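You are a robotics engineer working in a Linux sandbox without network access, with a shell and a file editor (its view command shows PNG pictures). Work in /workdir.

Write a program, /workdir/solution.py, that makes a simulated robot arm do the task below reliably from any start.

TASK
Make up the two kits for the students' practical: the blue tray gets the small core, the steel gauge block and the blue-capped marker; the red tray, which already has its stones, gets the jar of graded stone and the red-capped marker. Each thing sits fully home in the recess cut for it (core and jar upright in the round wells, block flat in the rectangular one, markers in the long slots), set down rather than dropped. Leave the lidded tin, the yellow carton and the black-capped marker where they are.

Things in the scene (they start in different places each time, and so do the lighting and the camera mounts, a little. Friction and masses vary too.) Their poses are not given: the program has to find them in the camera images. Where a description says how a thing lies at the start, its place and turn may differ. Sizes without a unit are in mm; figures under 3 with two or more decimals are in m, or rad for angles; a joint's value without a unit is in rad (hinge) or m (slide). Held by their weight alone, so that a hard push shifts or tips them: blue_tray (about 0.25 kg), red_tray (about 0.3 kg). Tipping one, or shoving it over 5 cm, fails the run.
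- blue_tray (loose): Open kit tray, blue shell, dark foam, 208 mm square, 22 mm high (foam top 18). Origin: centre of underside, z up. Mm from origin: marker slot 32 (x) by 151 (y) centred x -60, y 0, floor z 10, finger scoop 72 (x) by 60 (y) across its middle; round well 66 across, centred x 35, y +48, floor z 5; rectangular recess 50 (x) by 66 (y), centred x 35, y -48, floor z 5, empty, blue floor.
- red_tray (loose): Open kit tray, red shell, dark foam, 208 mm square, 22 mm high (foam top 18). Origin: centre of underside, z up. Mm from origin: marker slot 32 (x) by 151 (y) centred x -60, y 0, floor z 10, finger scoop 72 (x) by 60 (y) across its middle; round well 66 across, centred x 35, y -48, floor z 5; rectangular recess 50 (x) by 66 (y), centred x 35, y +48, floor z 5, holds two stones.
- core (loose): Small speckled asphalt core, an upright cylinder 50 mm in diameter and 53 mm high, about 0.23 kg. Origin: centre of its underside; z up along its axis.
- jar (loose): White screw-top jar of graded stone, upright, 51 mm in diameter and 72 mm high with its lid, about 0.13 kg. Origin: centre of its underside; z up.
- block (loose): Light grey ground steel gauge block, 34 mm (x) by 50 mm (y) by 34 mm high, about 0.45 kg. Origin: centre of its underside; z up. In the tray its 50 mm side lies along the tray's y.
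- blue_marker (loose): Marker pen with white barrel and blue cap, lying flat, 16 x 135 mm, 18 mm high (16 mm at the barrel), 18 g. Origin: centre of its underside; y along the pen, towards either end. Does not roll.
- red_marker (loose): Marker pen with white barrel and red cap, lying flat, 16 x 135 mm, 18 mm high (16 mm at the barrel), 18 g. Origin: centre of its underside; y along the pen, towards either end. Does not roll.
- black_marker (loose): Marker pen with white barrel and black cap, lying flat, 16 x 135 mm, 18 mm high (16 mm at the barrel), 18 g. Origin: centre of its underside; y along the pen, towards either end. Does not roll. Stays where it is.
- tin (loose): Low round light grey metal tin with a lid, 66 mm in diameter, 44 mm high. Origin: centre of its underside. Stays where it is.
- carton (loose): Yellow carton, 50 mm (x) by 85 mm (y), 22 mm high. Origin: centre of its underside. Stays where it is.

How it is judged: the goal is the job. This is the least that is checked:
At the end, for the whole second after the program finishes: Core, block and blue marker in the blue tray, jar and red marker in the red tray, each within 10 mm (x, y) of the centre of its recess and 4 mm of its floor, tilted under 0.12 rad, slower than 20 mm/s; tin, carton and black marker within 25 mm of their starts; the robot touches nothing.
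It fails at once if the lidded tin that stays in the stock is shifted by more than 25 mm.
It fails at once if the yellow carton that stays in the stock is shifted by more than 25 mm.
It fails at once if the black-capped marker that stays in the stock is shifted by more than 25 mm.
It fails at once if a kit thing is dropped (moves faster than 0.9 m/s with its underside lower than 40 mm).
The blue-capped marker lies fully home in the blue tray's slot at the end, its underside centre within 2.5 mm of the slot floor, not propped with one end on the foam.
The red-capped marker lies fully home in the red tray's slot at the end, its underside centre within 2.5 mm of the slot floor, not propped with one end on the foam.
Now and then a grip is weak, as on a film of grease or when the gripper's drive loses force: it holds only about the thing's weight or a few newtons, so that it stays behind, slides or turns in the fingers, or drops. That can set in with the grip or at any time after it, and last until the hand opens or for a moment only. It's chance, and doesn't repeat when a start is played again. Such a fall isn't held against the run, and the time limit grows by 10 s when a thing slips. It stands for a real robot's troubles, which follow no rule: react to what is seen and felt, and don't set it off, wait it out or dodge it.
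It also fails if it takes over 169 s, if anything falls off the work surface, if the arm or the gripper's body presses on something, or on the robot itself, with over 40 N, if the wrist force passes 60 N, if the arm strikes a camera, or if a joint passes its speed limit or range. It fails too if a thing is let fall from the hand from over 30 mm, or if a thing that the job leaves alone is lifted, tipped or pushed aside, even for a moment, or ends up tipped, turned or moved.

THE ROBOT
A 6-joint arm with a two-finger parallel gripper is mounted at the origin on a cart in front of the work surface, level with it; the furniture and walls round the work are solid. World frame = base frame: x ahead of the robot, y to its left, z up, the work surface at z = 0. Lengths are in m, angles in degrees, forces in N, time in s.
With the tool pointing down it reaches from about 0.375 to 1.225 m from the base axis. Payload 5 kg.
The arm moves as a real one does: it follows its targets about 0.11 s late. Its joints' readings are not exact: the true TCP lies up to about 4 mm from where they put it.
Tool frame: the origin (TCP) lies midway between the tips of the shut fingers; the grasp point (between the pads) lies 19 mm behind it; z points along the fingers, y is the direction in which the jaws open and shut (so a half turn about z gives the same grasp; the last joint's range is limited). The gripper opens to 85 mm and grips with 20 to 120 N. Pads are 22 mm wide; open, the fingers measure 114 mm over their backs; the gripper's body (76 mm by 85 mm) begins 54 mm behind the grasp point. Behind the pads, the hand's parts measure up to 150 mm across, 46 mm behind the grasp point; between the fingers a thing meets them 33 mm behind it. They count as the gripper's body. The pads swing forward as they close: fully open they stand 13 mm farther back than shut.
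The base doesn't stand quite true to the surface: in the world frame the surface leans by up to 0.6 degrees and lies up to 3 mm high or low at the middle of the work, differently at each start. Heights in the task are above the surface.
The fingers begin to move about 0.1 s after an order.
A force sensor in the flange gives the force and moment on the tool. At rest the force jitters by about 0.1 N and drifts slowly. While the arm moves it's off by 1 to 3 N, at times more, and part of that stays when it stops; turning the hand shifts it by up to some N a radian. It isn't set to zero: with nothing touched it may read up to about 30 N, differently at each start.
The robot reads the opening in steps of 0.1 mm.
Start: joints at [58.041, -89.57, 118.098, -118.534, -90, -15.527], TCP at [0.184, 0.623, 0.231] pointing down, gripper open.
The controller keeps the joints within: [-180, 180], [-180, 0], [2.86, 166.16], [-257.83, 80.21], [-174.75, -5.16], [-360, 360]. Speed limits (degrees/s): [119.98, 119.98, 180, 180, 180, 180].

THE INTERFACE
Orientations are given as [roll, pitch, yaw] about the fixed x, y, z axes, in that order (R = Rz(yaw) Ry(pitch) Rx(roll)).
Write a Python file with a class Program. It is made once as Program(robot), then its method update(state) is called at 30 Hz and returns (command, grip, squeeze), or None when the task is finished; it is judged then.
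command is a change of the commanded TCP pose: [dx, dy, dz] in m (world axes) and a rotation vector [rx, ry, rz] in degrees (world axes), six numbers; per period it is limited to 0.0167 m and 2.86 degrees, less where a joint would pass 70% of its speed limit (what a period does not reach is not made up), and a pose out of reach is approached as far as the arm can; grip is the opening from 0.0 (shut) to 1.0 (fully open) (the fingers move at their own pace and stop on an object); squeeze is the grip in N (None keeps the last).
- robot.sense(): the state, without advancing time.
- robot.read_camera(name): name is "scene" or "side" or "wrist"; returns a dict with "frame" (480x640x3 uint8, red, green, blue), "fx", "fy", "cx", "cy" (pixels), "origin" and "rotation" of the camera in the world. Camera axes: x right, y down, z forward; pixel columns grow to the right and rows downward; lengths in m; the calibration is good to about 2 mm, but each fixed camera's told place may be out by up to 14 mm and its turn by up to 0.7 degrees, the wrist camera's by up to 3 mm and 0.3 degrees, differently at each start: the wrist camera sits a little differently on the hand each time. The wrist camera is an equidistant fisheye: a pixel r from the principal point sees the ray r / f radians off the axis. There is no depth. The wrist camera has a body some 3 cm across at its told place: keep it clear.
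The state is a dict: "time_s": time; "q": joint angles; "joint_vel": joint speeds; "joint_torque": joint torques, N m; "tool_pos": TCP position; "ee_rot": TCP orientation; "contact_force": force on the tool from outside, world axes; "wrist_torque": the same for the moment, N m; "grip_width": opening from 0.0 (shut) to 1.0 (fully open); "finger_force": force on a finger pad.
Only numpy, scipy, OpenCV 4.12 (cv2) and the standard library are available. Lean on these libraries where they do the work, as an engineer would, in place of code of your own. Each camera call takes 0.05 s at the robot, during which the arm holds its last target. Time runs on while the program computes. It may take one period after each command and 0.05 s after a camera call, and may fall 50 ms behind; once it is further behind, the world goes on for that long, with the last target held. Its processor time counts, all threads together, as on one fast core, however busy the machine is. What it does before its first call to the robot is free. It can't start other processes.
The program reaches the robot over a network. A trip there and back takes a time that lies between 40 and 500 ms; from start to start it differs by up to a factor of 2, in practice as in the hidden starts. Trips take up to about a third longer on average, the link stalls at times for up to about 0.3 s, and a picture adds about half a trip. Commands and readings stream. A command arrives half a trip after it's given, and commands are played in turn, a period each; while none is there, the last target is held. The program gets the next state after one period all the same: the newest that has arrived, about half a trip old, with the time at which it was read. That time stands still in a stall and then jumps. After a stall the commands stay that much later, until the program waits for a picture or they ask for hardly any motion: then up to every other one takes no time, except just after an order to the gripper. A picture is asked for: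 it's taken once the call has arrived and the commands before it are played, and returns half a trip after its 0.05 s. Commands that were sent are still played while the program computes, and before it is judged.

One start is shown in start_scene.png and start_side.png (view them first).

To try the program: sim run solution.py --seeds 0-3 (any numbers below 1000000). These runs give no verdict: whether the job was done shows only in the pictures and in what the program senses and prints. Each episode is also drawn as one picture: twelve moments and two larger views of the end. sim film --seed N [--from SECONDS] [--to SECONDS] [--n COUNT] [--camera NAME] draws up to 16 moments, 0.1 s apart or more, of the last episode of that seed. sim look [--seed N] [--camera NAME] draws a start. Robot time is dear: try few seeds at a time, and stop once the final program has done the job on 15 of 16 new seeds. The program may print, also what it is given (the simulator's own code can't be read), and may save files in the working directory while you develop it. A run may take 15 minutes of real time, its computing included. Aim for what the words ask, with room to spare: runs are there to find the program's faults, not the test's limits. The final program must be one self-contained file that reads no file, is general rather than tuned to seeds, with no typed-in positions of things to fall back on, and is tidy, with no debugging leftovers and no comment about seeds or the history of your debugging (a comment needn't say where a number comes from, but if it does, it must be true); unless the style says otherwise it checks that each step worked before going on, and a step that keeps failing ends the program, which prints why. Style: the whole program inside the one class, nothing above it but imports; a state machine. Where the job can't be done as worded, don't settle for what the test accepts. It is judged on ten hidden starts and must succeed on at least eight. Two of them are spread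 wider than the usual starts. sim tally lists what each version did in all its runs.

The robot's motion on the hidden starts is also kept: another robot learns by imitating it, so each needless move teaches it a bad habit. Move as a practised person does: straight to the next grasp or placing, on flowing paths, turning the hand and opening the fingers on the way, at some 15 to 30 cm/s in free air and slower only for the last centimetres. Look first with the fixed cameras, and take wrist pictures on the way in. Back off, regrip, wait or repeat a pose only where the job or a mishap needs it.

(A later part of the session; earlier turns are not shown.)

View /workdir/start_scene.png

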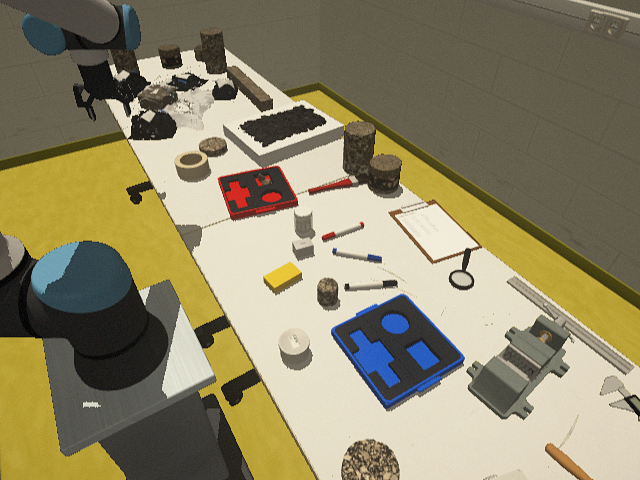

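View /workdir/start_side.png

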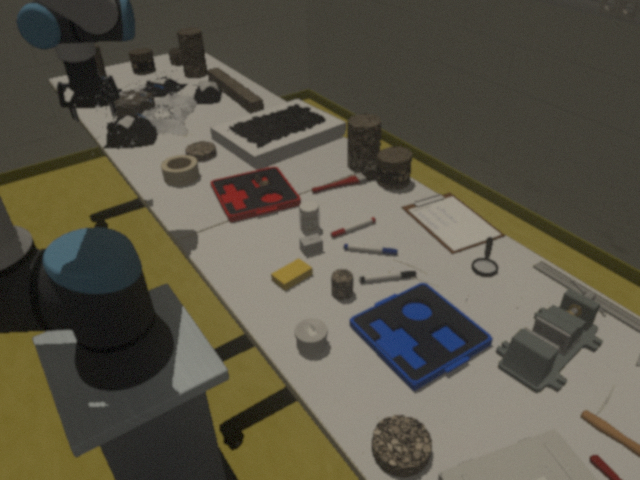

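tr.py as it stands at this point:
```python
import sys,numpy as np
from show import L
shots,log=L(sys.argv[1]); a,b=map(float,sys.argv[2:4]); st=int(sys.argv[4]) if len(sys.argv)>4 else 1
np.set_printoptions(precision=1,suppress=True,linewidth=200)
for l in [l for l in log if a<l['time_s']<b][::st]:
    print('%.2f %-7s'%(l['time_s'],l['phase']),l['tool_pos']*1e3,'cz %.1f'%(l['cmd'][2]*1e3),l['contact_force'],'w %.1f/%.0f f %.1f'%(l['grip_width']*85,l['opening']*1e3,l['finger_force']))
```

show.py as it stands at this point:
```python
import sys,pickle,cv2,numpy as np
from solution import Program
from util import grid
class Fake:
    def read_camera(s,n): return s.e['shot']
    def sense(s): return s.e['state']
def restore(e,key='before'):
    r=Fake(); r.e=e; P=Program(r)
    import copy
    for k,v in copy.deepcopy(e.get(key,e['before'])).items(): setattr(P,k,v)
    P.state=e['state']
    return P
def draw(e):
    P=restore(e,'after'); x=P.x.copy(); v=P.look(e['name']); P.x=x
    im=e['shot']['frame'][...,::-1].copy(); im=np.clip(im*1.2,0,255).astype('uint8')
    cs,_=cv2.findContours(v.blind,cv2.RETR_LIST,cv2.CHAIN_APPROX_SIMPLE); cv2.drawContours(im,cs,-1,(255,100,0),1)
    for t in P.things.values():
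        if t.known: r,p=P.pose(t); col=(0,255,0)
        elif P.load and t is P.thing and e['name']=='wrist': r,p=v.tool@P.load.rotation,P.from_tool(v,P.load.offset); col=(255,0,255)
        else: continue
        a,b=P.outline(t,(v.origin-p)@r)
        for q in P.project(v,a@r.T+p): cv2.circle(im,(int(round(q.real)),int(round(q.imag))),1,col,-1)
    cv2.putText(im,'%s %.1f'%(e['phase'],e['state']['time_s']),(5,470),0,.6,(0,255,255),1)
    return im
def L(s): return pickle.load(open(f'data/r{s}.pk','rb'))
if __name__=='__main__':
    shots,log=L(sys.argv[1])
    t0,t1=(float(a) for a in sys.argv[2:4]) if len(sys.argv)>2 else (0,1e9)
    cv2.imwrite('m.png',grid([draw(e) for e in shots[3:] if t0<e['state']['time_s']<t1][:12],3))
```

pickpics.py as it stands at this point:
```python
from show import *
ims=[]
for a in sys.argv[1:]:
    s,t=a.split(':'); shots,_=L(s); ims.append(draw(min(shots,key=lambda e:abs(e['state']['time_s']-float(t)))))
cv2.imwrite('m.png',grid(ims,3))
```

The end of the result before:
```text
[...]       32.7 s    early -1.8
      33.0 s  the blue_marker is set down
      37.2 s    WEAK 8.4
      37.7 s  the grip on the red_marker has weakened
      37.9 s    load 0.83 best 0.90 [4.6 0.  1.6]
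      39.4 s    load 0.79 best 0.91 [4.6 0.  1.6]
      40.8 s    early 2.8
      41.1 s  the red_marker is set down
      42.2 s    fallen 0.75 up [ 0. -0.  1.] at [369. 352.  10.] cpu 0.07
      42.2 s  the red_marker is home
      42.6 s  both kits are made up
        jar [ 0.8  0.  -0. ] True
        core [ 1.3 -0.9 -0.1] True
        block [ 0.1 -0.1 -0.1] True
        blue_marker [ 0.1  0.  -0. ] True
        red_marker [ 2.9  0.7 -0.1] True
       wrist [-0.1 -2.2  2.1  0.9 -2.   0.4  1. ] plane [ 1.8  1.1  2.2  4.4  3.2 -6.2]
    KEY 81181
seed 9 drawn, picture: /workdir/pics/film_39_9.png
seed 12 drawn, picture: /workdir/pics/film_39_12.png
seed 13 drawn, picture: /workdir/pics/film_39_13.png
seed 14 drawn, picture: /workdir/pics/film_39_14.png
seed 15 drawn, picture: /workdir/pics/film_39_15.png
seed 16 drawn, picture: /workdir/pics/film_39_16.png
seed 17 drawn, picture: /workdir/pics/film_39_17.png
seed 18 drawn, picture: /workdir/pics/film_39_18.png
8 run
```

```bash
cd /workdir; python3 tr.py 18 18.2 21.8 2 | cut -c1-110; echo; python3 tr.py 12 16.3 17.4 2; cat > pk.py <<'E'
from show import *
for s in sys.argv[1:]:
    _,log=L(s); F=np.array([l['contact_force'] for l in log]); d=np.linalg.norm(F-np.median(F,0),axis=1); out=[]
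    while d.max()>18:
        i=d.argmax(); out.append((log[i]['time_s'],'%s/%s %.0f'%(log[i]['name'][:6],log[i]['phase'],d[i]))); d[max(0,i-15):i+15]=0
    print(s,', '.join('%.1f %s'%o for o in sorted(out)))
E
python3 pk.py 9 12 13 14 15 16 17 18; python3 pickpics.py 16:11.7 16:12.2 16:13.8 18:17.5 18:20.7 9:22.9
```

View /workdir/m.png

```text
18.22 pick    [444.8  73.3  22. ] cz 19.3 [-4.5 -8.6  1. ] w 56.0/0 f 0.0
18.28 pick    [444.9  73.3  20.3] cz 19.3 [-4.1 -8.6  0.5] w 56.0/0 f 0.0
18.35 pick    [444.9  73.3  19.5] cz 19.3 [-4.1 -8.4  0.6] w 56.0/0 f 0.0
18.42 pick    [445.   73.3  19.4] cz 19.3 [-3.7 -8.7  0.6] w 52.5/0 f 0.0
18.48 pick    [445.   73.2  19.3] cz 19.3 [-3.8 -8.5  0.9] w 42.8/0 f 0.0
18.55 pick    [445.   73.2  19.3] cz 19.3 [-10.8  -6.1  27.4] w 33.3/0 f 23.1
18.62 carry   [445.2  73.2  19.4] cz 20.0 [-3.9 -8.   3.5] w 33.3/0 f 20.4
18.68 carry   [445.2  73.2  19.4] cz 24.4 [-3.9 -8.2  3.7] w 33.3/0 f 20.4
18.75 carry   [445.2  73.3  19.4] cz 33.8 [-3.3 -8.3  1.1] w 33.3/0 f 20.2
18.82 carry   [444.8  73.3  19.8] cz 46.2 [-4.2 -8.2 -4.6] w 33.3/0 f 20.3
18.88 carry   [444.5  73.3  22.7] cz 58.8 [-4.3 -7.9 -6.3] w 33.3/0 f 20.3
18.95 carry   [444.4  72.8  29.6] cz 71.4 [-4.4 -6.8 -5.5] w 33.3/0 f 20.4
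19.02 carry   [444.9  70.3  40. ] cz 82.5 [-3.7 -6.4 -1.4] w 33.2/0 f 20.0
19.08 carry   [445.7  64.1  51.9] cz 89.9 [-2.9 -6.4 -4.2] w 32.9/0 f 29.0
19.15 carry   [447.2  53.1  64.3] cz 93.1 [-3.6 -7.4 -4.3] w 32.9/0 f 29.0
19.22 carry   [449.2  38.1  75.9] cz 93.5 [-3.  -6.8 -3.7] w 32.9/0 f 29.0
19.28 carry   [451.5  21.   84.9] cz 93.5 [-2.3 -8.2 -4.2] w 32.9/0 f 29.0
19.35 carry   [453.7   3.   90.3] cz 93.5 [-3.5 -8.2 -2.5] w 32.9/0 f 29.0
19.42 carry   [455.8 -15.1  92.6] cz 93.5 [-4.2 -7.8 -3. ] w 32.9/0 f 29.0
19.48 carry   [457.8 -33.2  93.1] cz 93.5 [-3.6 -7.  -3.9] w 32.9/0 f 29.0
19.55 carry   [459.9 -51.4  93.3] cz 93.5 [-2.9 -9.8 -3.8] w 32.9/0 f 29.0
19.62 carry   [462.  -69.6  93.3] cz 93.5 [-3.9 -8.7 -4.2] w 32.9/0 f 29.0
19.68 carry   [464.1 -87.8  93.3] cz 93.5 [-4.5 -8.5 -3.1] w 32.9/0 f 29.0
19.75 carry   [ 466.2 -106.    93.3] cz 93.5 [-2.8 -8.1 -3.7] w 32.9/0 f 29.0
19.82 carry   [ 468.4 -124.3   93.3] cz 93.5 [-5.1 -7.6 -3.3] w 32.9/0 f 29.0
19.88 carry   [ 470.6 -142.5   93.3] cz 93.5 [-5.9 -8.  -2.9] w 32.9/0 f 29.0
19.95 carry   [ 472.7 -160.7   93.3] cz 93.5 [-3.3 -7.7 -2.7] w 32.9/0 f 29.0
20.02 carry   [ 474.9 -179.    93.3] cz 93.5 [-4.5 -6.3 -3.3] w 32.9/0 f 29.0
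20.08 carry   [ 477.  -197.2   93.3] cz 93.5 [-3.2 -6.8 -4. ] w 32.9/0 f 29.0
20.15 carry   [ 479.2 -215.4   93.3] cz 91.3 [-3.9 -8.1 -3. ] w 32.9/0 f 29.0
20.22 carry   [ 481.3 -233.6   93.3] cz 84.8 [-4.5 -8.6 -3.2] w 32.9/0 f 29.0
20.28 carry   [ 483.4 -251.6   93.2] cz 75.6 [-4.1 -7.9 -3.4] w 32.9/0 f 29.0
20.35 carry   [ 485.5 -268.1   91.8] cz 67.1 [-2.8 -8.9 -1.9] w 32.9/0 f 29.0
20.42 carry   [ 487.2 -281.5   87.4] cz 61.8 [-3.7 -8.3 -1.9] w 32.9/0 f 29.0
20.48 carry   [ 488.2 -290.6   79.9] cz 60.2 [-4.3 -9.  -3.3] w 32.9/0 f 29.0
20.55 place   [ 488.5 -295.4   71.5] cz 60.1 [-3.5 -8.1 -4. ] w 32.9/0 f 29.0
20.86 place   [ 488.6 -298.    59.8] cz 57.6 [-3.9 -7.6 -3.7] w 32.9/0 f 29.0
20.93 place   [ 488.6 -298.    59.8] cz 51.2 [-3.8 -7.4 -3.3] w 32.9/0 f 29.0
20.99 place   [ 488.5 -298.1   59.7] cz 43.8 [-4.5 -7.7 -3.5] w 32.9/0 f 29.0
21.06 place   [ 488.2 -298.2   58.1] cz 37.4 [-4.2 -7.8 -2.8] w 32.9/0 f 29.0
21.12 place   [ 488.1 -298.2   53.6] cz 32.8 [-4.4 -8.1 -3.2] w 32.9/0 f 29.0
21.19 place   [ 488.  -298.2   47.2] cz 30.4 [-3.7 -7.9 -3.7] w 32.9/0 f 29.0
21.26 place   [ 487.8 -298.1   40.7] cz 29.5 [-4.4 -7.7 -3.9] w 32.9/0 f 29.0
21.32 place   [ 487.7 -298.    35.3] cz 28.7 [-4.4 -7.2 -3.4] w 32.9/0 f 29.0
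21.39 place   [ 487.7 -297.9   31.8] cz 27.9 [-4.2 -8.7 -4.2] w 32.9/0 f 29.0
21.46 carry   [ 488.  -298.3   30.4] cz 31.2 [-9.6 -3.4 29.1] w 32.9/0 f 32.5
21.52 carry   [ 488.8 -299.1   30.3] cz 33.7 [-12.1  -0.1  42.5] w 32.9/0 f 34.0
21.59 carry   [ 489.1 -299.4   30.4] cz 41.0 [-2.1 -8.5 13.4] w 32.9/0 f 30.8
21.66 carry   [ 488.4 -298.7   30.9] cz 51.0 [-3.7 -8.1 -2.2] w 32.9/0 f 29.2
21.73 carry   [ 487.8 -298.    32.6] cz 60.2 [-4.5 -7.4 -5.7] w 32.9/0 f 29.0
21.79 carry   [ 487.6 -297.9   37.7] cz 65.9 [-3.8 -8.3 -5.8] w 32.9/0 f 29.0

16.32 place   [482.  442.1  23. ] cz 21.4 [ 3.6  9.4 -3.2] w 49.3/0 f 20.8
16.39 place   [482.  442.1  22.5] cz 21.0 [ 2.8  9.5 -3.6] w 49.3/0 f 20.8
16.46 place   [482.  442.1  22. ] cz 20.5 [ 2.8  9.9 -3.9] w 49.3/0 f 20.8
16.52 place   [482.1 442.1  21.6] cz 20.0 [1.9 9.6 0. ] w 49.3/0 f 21.2
16.59 place   [482.2 442.2  21.2] cz 19.6 [1.9 9.8 0. ] w 49.3/0 f 21.5
16.66 place   [482.2 442.2  20.8] cz 19.1 [ 1.9 10.1  0.5] w 49.3/0 f 21.7
16.73 place   [482.2 442.2  20.3] cz 18.6 [2.2 9.8 0.6] w 49.3/0 f 22.0
16.79 place   [482.2 442.2  19.9] cz 18.2 [1.8 9.9 0.9] w 49.3/0 f 22.3
16.86 place   [482.2 442.2  19.4] cz 17.9 [1.5 9.9 1. ] w 49.3/0 f 22.7
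16.93 place   [482.2 442.2  19. ] cz 17.9 [1.9 9.9 0.9] w 49.3/0 f 23.0
16.99 place   [482.2 442.2  18.5] cz 17.9 [ 1.5 10.   0.3] w 49.3/0 f 23.3
17.06 place   [482.2 442.2  18.2] cz 17.9 [1.9 9.9 0.6] w 49.3/0 f 23.5
17.12 place   [482.2 442.2  18.1] cz 17.9 [ 1.7  9.9 -0. ] w 49.5/0 f 21.5
17.19 release [482.2 442.2  18.1] cz 17.9 [ 2.1  9.9 -0.3] w 49.5/65 f 20.8
17.26 release [482.2 442.2  18. ] cz 17.9 [1.9 9.7 0.1] w 49.5/65 f 20.8
17.32 release [482.2 442.2  18. ] cz 17.9 [ 1.8 10.  -0.2] w 49.5/65 f 20.8
17.39 release [482.2 442.2  18. ] cz 17.9 [ 2.7  9.3 -2. ] w 54.1/65 f 0.0
9 6.6 jar/pick 19, 9.6 jar/release 24, 23.8 block/release 37, 32.7 blue_m/release 28, 40.5 red_ma/release 40
12 5.0 jar/pick 24, 9.2 jar/release 19, 36.3 blue_m/release 30, 43.7 red_ma/release 32
13 8.1 jar/release 27, 15.2 core/release 33, 21.8 block/release 25, 28.9 blue_m/release 45, 36.7 red_ma/release 38
14 8.9 jar/release 23, 15.3 core/release 23, 22.2 block/release 18, 30.9 blue_m/release 40, 38.6 red_ma/release 40
15 9.0 jar/release 21, 12.6 core/pick 22, 16.1 core/release 21, 19.7 block/pick 25, 22.6 block/release 24, 30.0 blue_m/release 33, 37.8 red_ma/release 39
16 20.1 core/release 20, 34.0 blue_m/release 29, 41.1 red_ma/release 24
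17 9.0 jar/release 20, 22.8 block/release 19, 29.3 blue_m/release 28, 36.8 red_ma/release 32
18 8.7 jar/release 23, 12.3 core/pick 19, 15.2 core/release 28, 18.6 block/pick 28, 21.6 block/carry 49, 23.8 block/release 40, 32.8 blue_m/release 42, 40.9 red_ma/release 55
```

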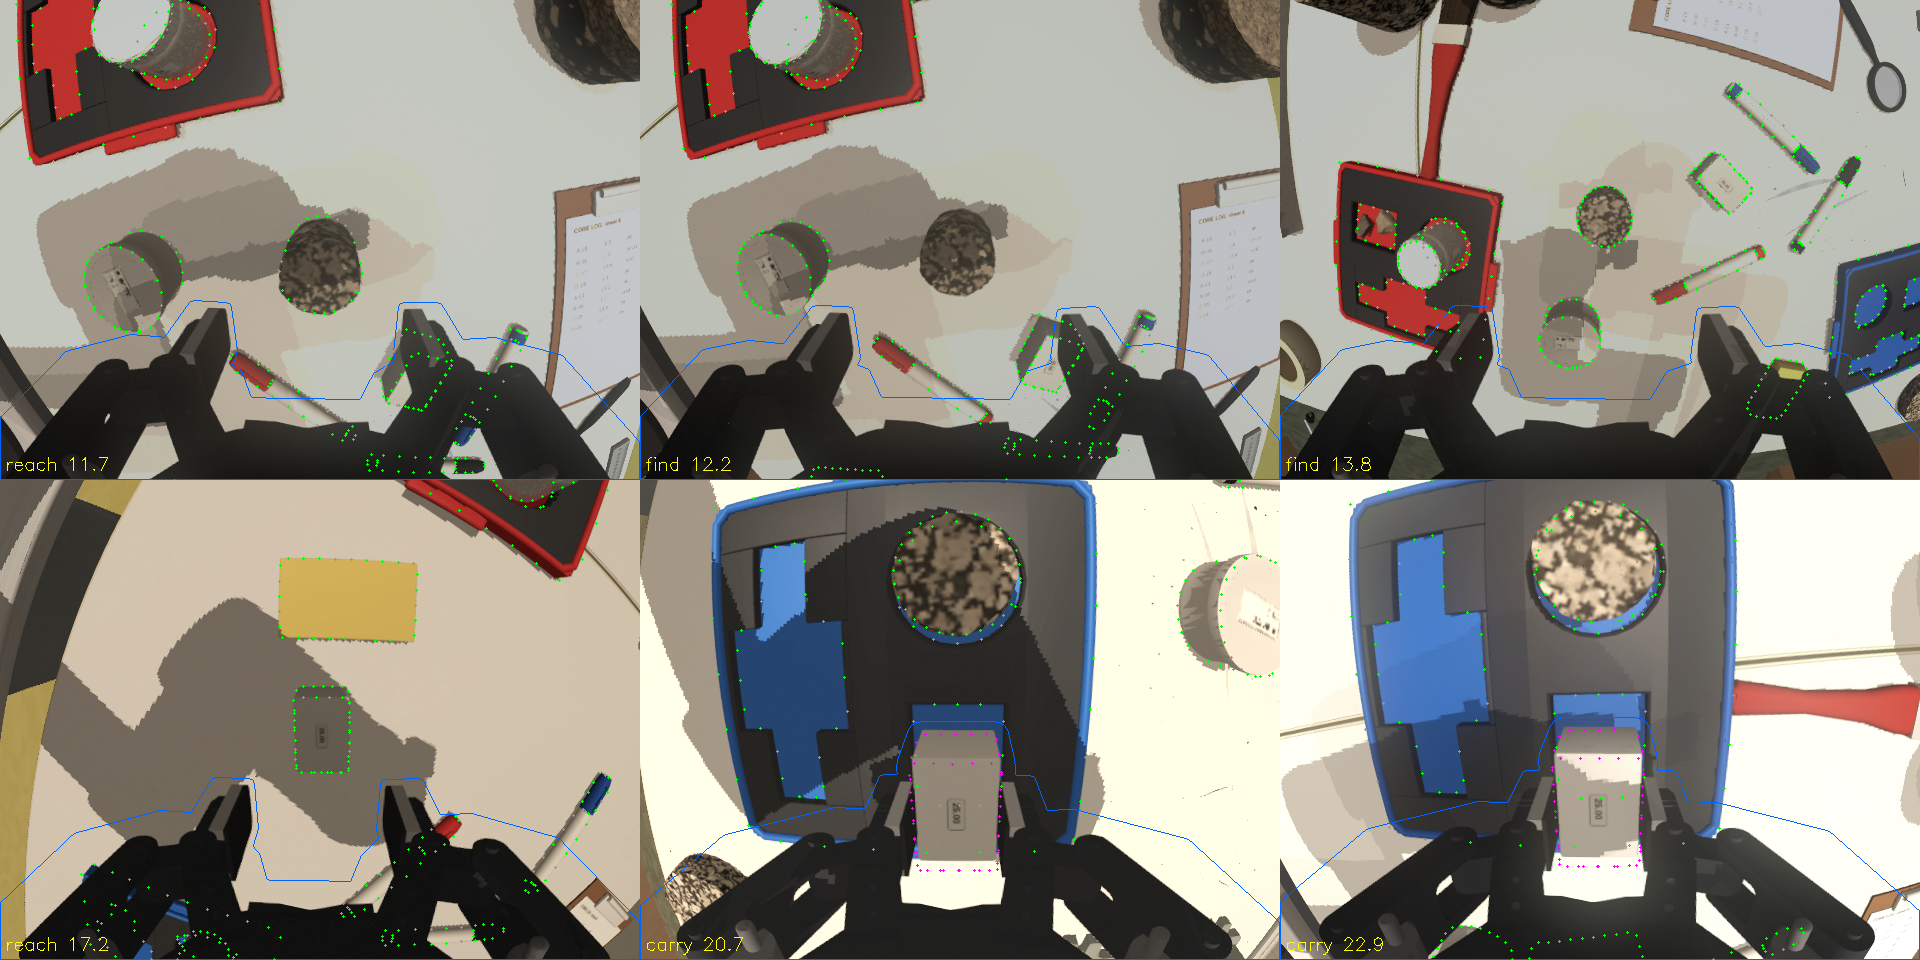

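```bash
cd /workdir; python3 tr.py 13 28.6 29.1; echo; python3 tr.py 18 40.6 41.1; python3 - <<'E'
from show import *
for s in (9,12,13,14,15,16,17,18):
    _,log=L(s); seg={}
    for l in log:
        if l['phase']=='carry': seg.setdefault(l['name'],[]).append(l['finger_force'])
    print(s,{k[:6]:'%.1f..%.1f'%(min(v[3:]),max(v[3:])) for k,v in seg.items()})
E
python3 tr.py 9 20.6 21.8 2
```

```text
28.62 place   [ 420.5 -326.    14.4] cz 12.5 [-1.7 16.7  4.8] w 15.7/0 f 23.0
28.65 place   [ 420.5 -325.9   14.2] cz 12.2 [-1.2 16.2  5.1] w 15.7/0 f 23.0
28.68 place   [ 420.5 -326.    14. ] cz 12.0 [-1.9 16.6  6.2] w 15.7/0 f 23.1
28.72 place   [ 420.6 -326.    13.8] cz 14.2 [-3.3 20.  18. ] w 15.7/0 f 24.6
28.75 release [ 420.7 -326.2   13.7] cz 14.2 [-3.5 21.  23.1] w 15.7/26 f 25.2
28.78 release [ 420.8 -326.3   13.7] cz 14.2 [-4.1 22.8 28.6] w 15.7/26 f 26.0
28.82 release [ 421.  -326.5   13.6] cz 14.2 [-5.3 24.9 34.7] w 15.7/26 f 26.8
28.85 release [ 421.1 -326.6   13.6] cz 14.2 [-6.  26.6 41.5] w 15.7/26 f 27.5
28.88 release [ 421.2 -326.8   13.5] cz 14.2 [-6.8 28.5 47.2] w 15.7/26 f 28.3
28.92 release [ 421.3 -326.8   13.7] cz 14.2 [-2.3 21.8 27.3] w 15.7/26 f 25.8
28.95 release [ 421.1 -326.7   13.9] cz 14.2 [-1.6 16.   5.5] w 15.7/26 f 23.1
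28.98 release [ 420.8 -326.3   13.9] cz 14.2 [-1.5 16.6  4.9] w 15.7/26 f 23.1
29.02 release [ 420.7 -326.2   14.1] cz 14.2 [-1.3 16.4  4.5] w 18.1/26 f 0.0
29.05 reach   [ 420.6 -326.1   14.1] cz 14.2 [-1.  16.   4.8] w 22.8/26 f 0.0
29.08 reach   [ 420.6 -326.1   14.2] cz 14.9 [-1.  16.4  5. ] w 25.5/26 f 0.0

40.61 place   [367.  352.1  20.7] cz 17.9 [-4.2 -6.8  1.1] w 15.5/0 f 26.4
40.64 place   [367.1 352.1  20.3] cz 17.5 [-4.2 -6.8  0.5] w 15.5/0 f 26.4
40.67 place   [367.  352.1  19.9] cz 17.1 [-3.8 -7.3  0. ] w 15.5/0 f 26.4
40.71 place   [367.  352.1  19.5] cz 16.9 [-3.8 -7.3  0.3] w 15.5/0 f 26.4
40.74 place   [367.1 352.1  19.1] cz 16.6 [-4.  -7.5  1. ] w 15.5/0 f 26.5
40.77 place   [367.2 352.1  18.8] cz 19.2 [ -9.3 -11.5  22.8] w 15.5/0 f 29.0
40.81 release [367.6 352.3  18.7] cz 19.2 [-10.9 -12.4  30.9] w 15.5/26 f 30.0
40.84 release [367.9 352.4  18.6] cz 19.2 [-13.1 -14.2  40.9] w 15.5/26 f 31.2
40.88 release [368.3 352.6  18.6] cz 19.2 [-14.3 -15.3  48.9] w 15.5/26 f 32.1
40.91 release [368.5 352.6  18.5] cz 19.2 [-16.1 -16.5  52.8] w 15.5/26 f 32.6
40.94 release [368.4 352.6  18.7] cz 19.2 [-5.3 -9.2 18.3] w 15.5/26 f 28.6
40.98 release [368.  352.5  18.9] cz 19.2 [-4.7 -7.4  0.6] w 15.5/26 f 26.6
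41.01 release [367.5 352.3  19. ] cz 19.2 [-4.7 -8.1  0.8] w 15.5/26 f 26.5
41.04 release [367.3 352.2  19.1] cz 19.2 [-4.4 -8.   0.6] w 19.1/26 f 0.0
41.08 find    [367.1 352.1  19.1] cz 19.3 [-4.5 -8.   0.6] w 23.7/26 f 0.0
9 {'jar': '20.4..21.0', 'core': '20.6..21.3', 'block': '20.0..28.8', 'blue_m': '22.8..23.0', 'red_ma': '23.3..23.5'}
12 {'jar': '20.8..21.1', 'core': '20.2..21.0', 'block': '20.0..21.7', 'blue_m': '0.4..24.1', 'red_ma': '23.2..23.4'}
13 {'jar': '20.1..21.2', 'core': '20.1..21.1', 'block': '20.1..20.7', 'blue_m': '23.0..23.1', 'red_ma': '22.7..23.0'}
14 {'jar': '21.0..21.3', 'core': '20.0..21.2', 'block': '20.0..20.4', 'blue_m': '23.0..23.2', 'red_ma': '23.1..23.3'}
15 {'jar': '20.7..21.0', 'core': '20.8..21.2', 'block': '20.2..20.7', 'blue_m': '23.0..23.2', 'red_ma': '22.9..23.1'}
16 {'jar': '20.8..21.0', 'core': '20.8..21.3', 'block': '22.1..22.7', 'blue_m': '23.5..23.6', 'red_ma': '22.5..22.7'}
17 {'jar': '21.1..21.3', 'core': '20.9..21.1', 'block': '20.6..21.3', 'blue_m': '23.0..23.2', 'red_ma': '22.8..22.9'}
18 {'jar': '20.0..21.0', 'core': '20.2..21.2', 'block': '20.0..34.6', 'blue_m': '24.2..24.3', 'red_ma': '1.5..26.4'}
20.62 pick    [470.  -82.3  18.1] cz 17.8 [-3.8 -3.2 -5.8] w 56.0/0 f 0.0
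20.69 pick    [470.  -82.3  17.8] cz 17.8 [-3.9 -3.8 -5.6] w 55.5/0 f 0.0
20.76 pick    [470.1 -82.3  17.8] cz 17.8 [-4.2 -3.6 -5.2] w 46.5/0 f 0.0
20.82 pick    [470.1 -82.3  17.8] cz 17.8 [-4.1 -3.7 -5.5] w 36.7/0 f 0.0
20.89 carry   [470.2 -82.4  17.9] cz 17.8 [-4.1 -3.3 -3.6] w 33.3/0 f 21.1
20.96 carry   [470.2 -82.4  17.9] cz 20.2 [-4.2 -3.9 -3.4] w 33.3/0 f 21.2
21.02 carry   [470.2 -82.4  17.8] cz 27.2 [-3.9 -3.5 -4. ] w 33.3/0 f 21.2
21.09 carry   [470.  -82.3  18. ] cz 37.2 [ -4.3  -3.1 -10.4] w 33.3/0 f 20.5
21.16 carry   [469.7 -82.1  19.8] cz 47.1 [ -4.9  -3.7 -11.6] w 33.3/0 f 20.5
21.23 carry   [469.6 -81.8  25. ] cz 54.5 [ -5.2  -4.1 -12.3] w 33.3/0 f 20.5
21.29 carry   [470.1 -80.5  33.4] cz 57.9 [ -5.2  -5.1 -11.5] w 33.3/0 f 20.5
21.36 carry   [471.7 -76.   42.8] cz 58.4 [-5.5 -6.5 -9.6] w 33.3/0 f 20.5
21.43 carry   [474.6 -67.3  50.7] cz 58.4 [-6.  -6.2 -8.3] w 33.3/0 f 20.6
21.49 carry   [478.6 -54.3  55.6] cz 58.4 [-5.3 -5.4 -8.2] w 33.3/0 f 20.6
21.56 carry   [483.2 -38.3  57.6] cz 58.4 [-5.3 -5.3 -9.7] w 33.3/0 f 20.6
21.62 carry   [488.1 -21.2  58.1] cz 58.4 [ -5.5  -3.1 -10.5] w 33.3/0 f 20.6
21.69 carry   [493.1  -3.7  58.3] cz 58.4 [ -4.9  -4.  -10.2] w 33.3/0 f 20.6
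21.76 carry   [498.1  13.8  58.3] cz 58.4 [-5.  -3.8 -9.8] w 33.3/0 f 20.6
```

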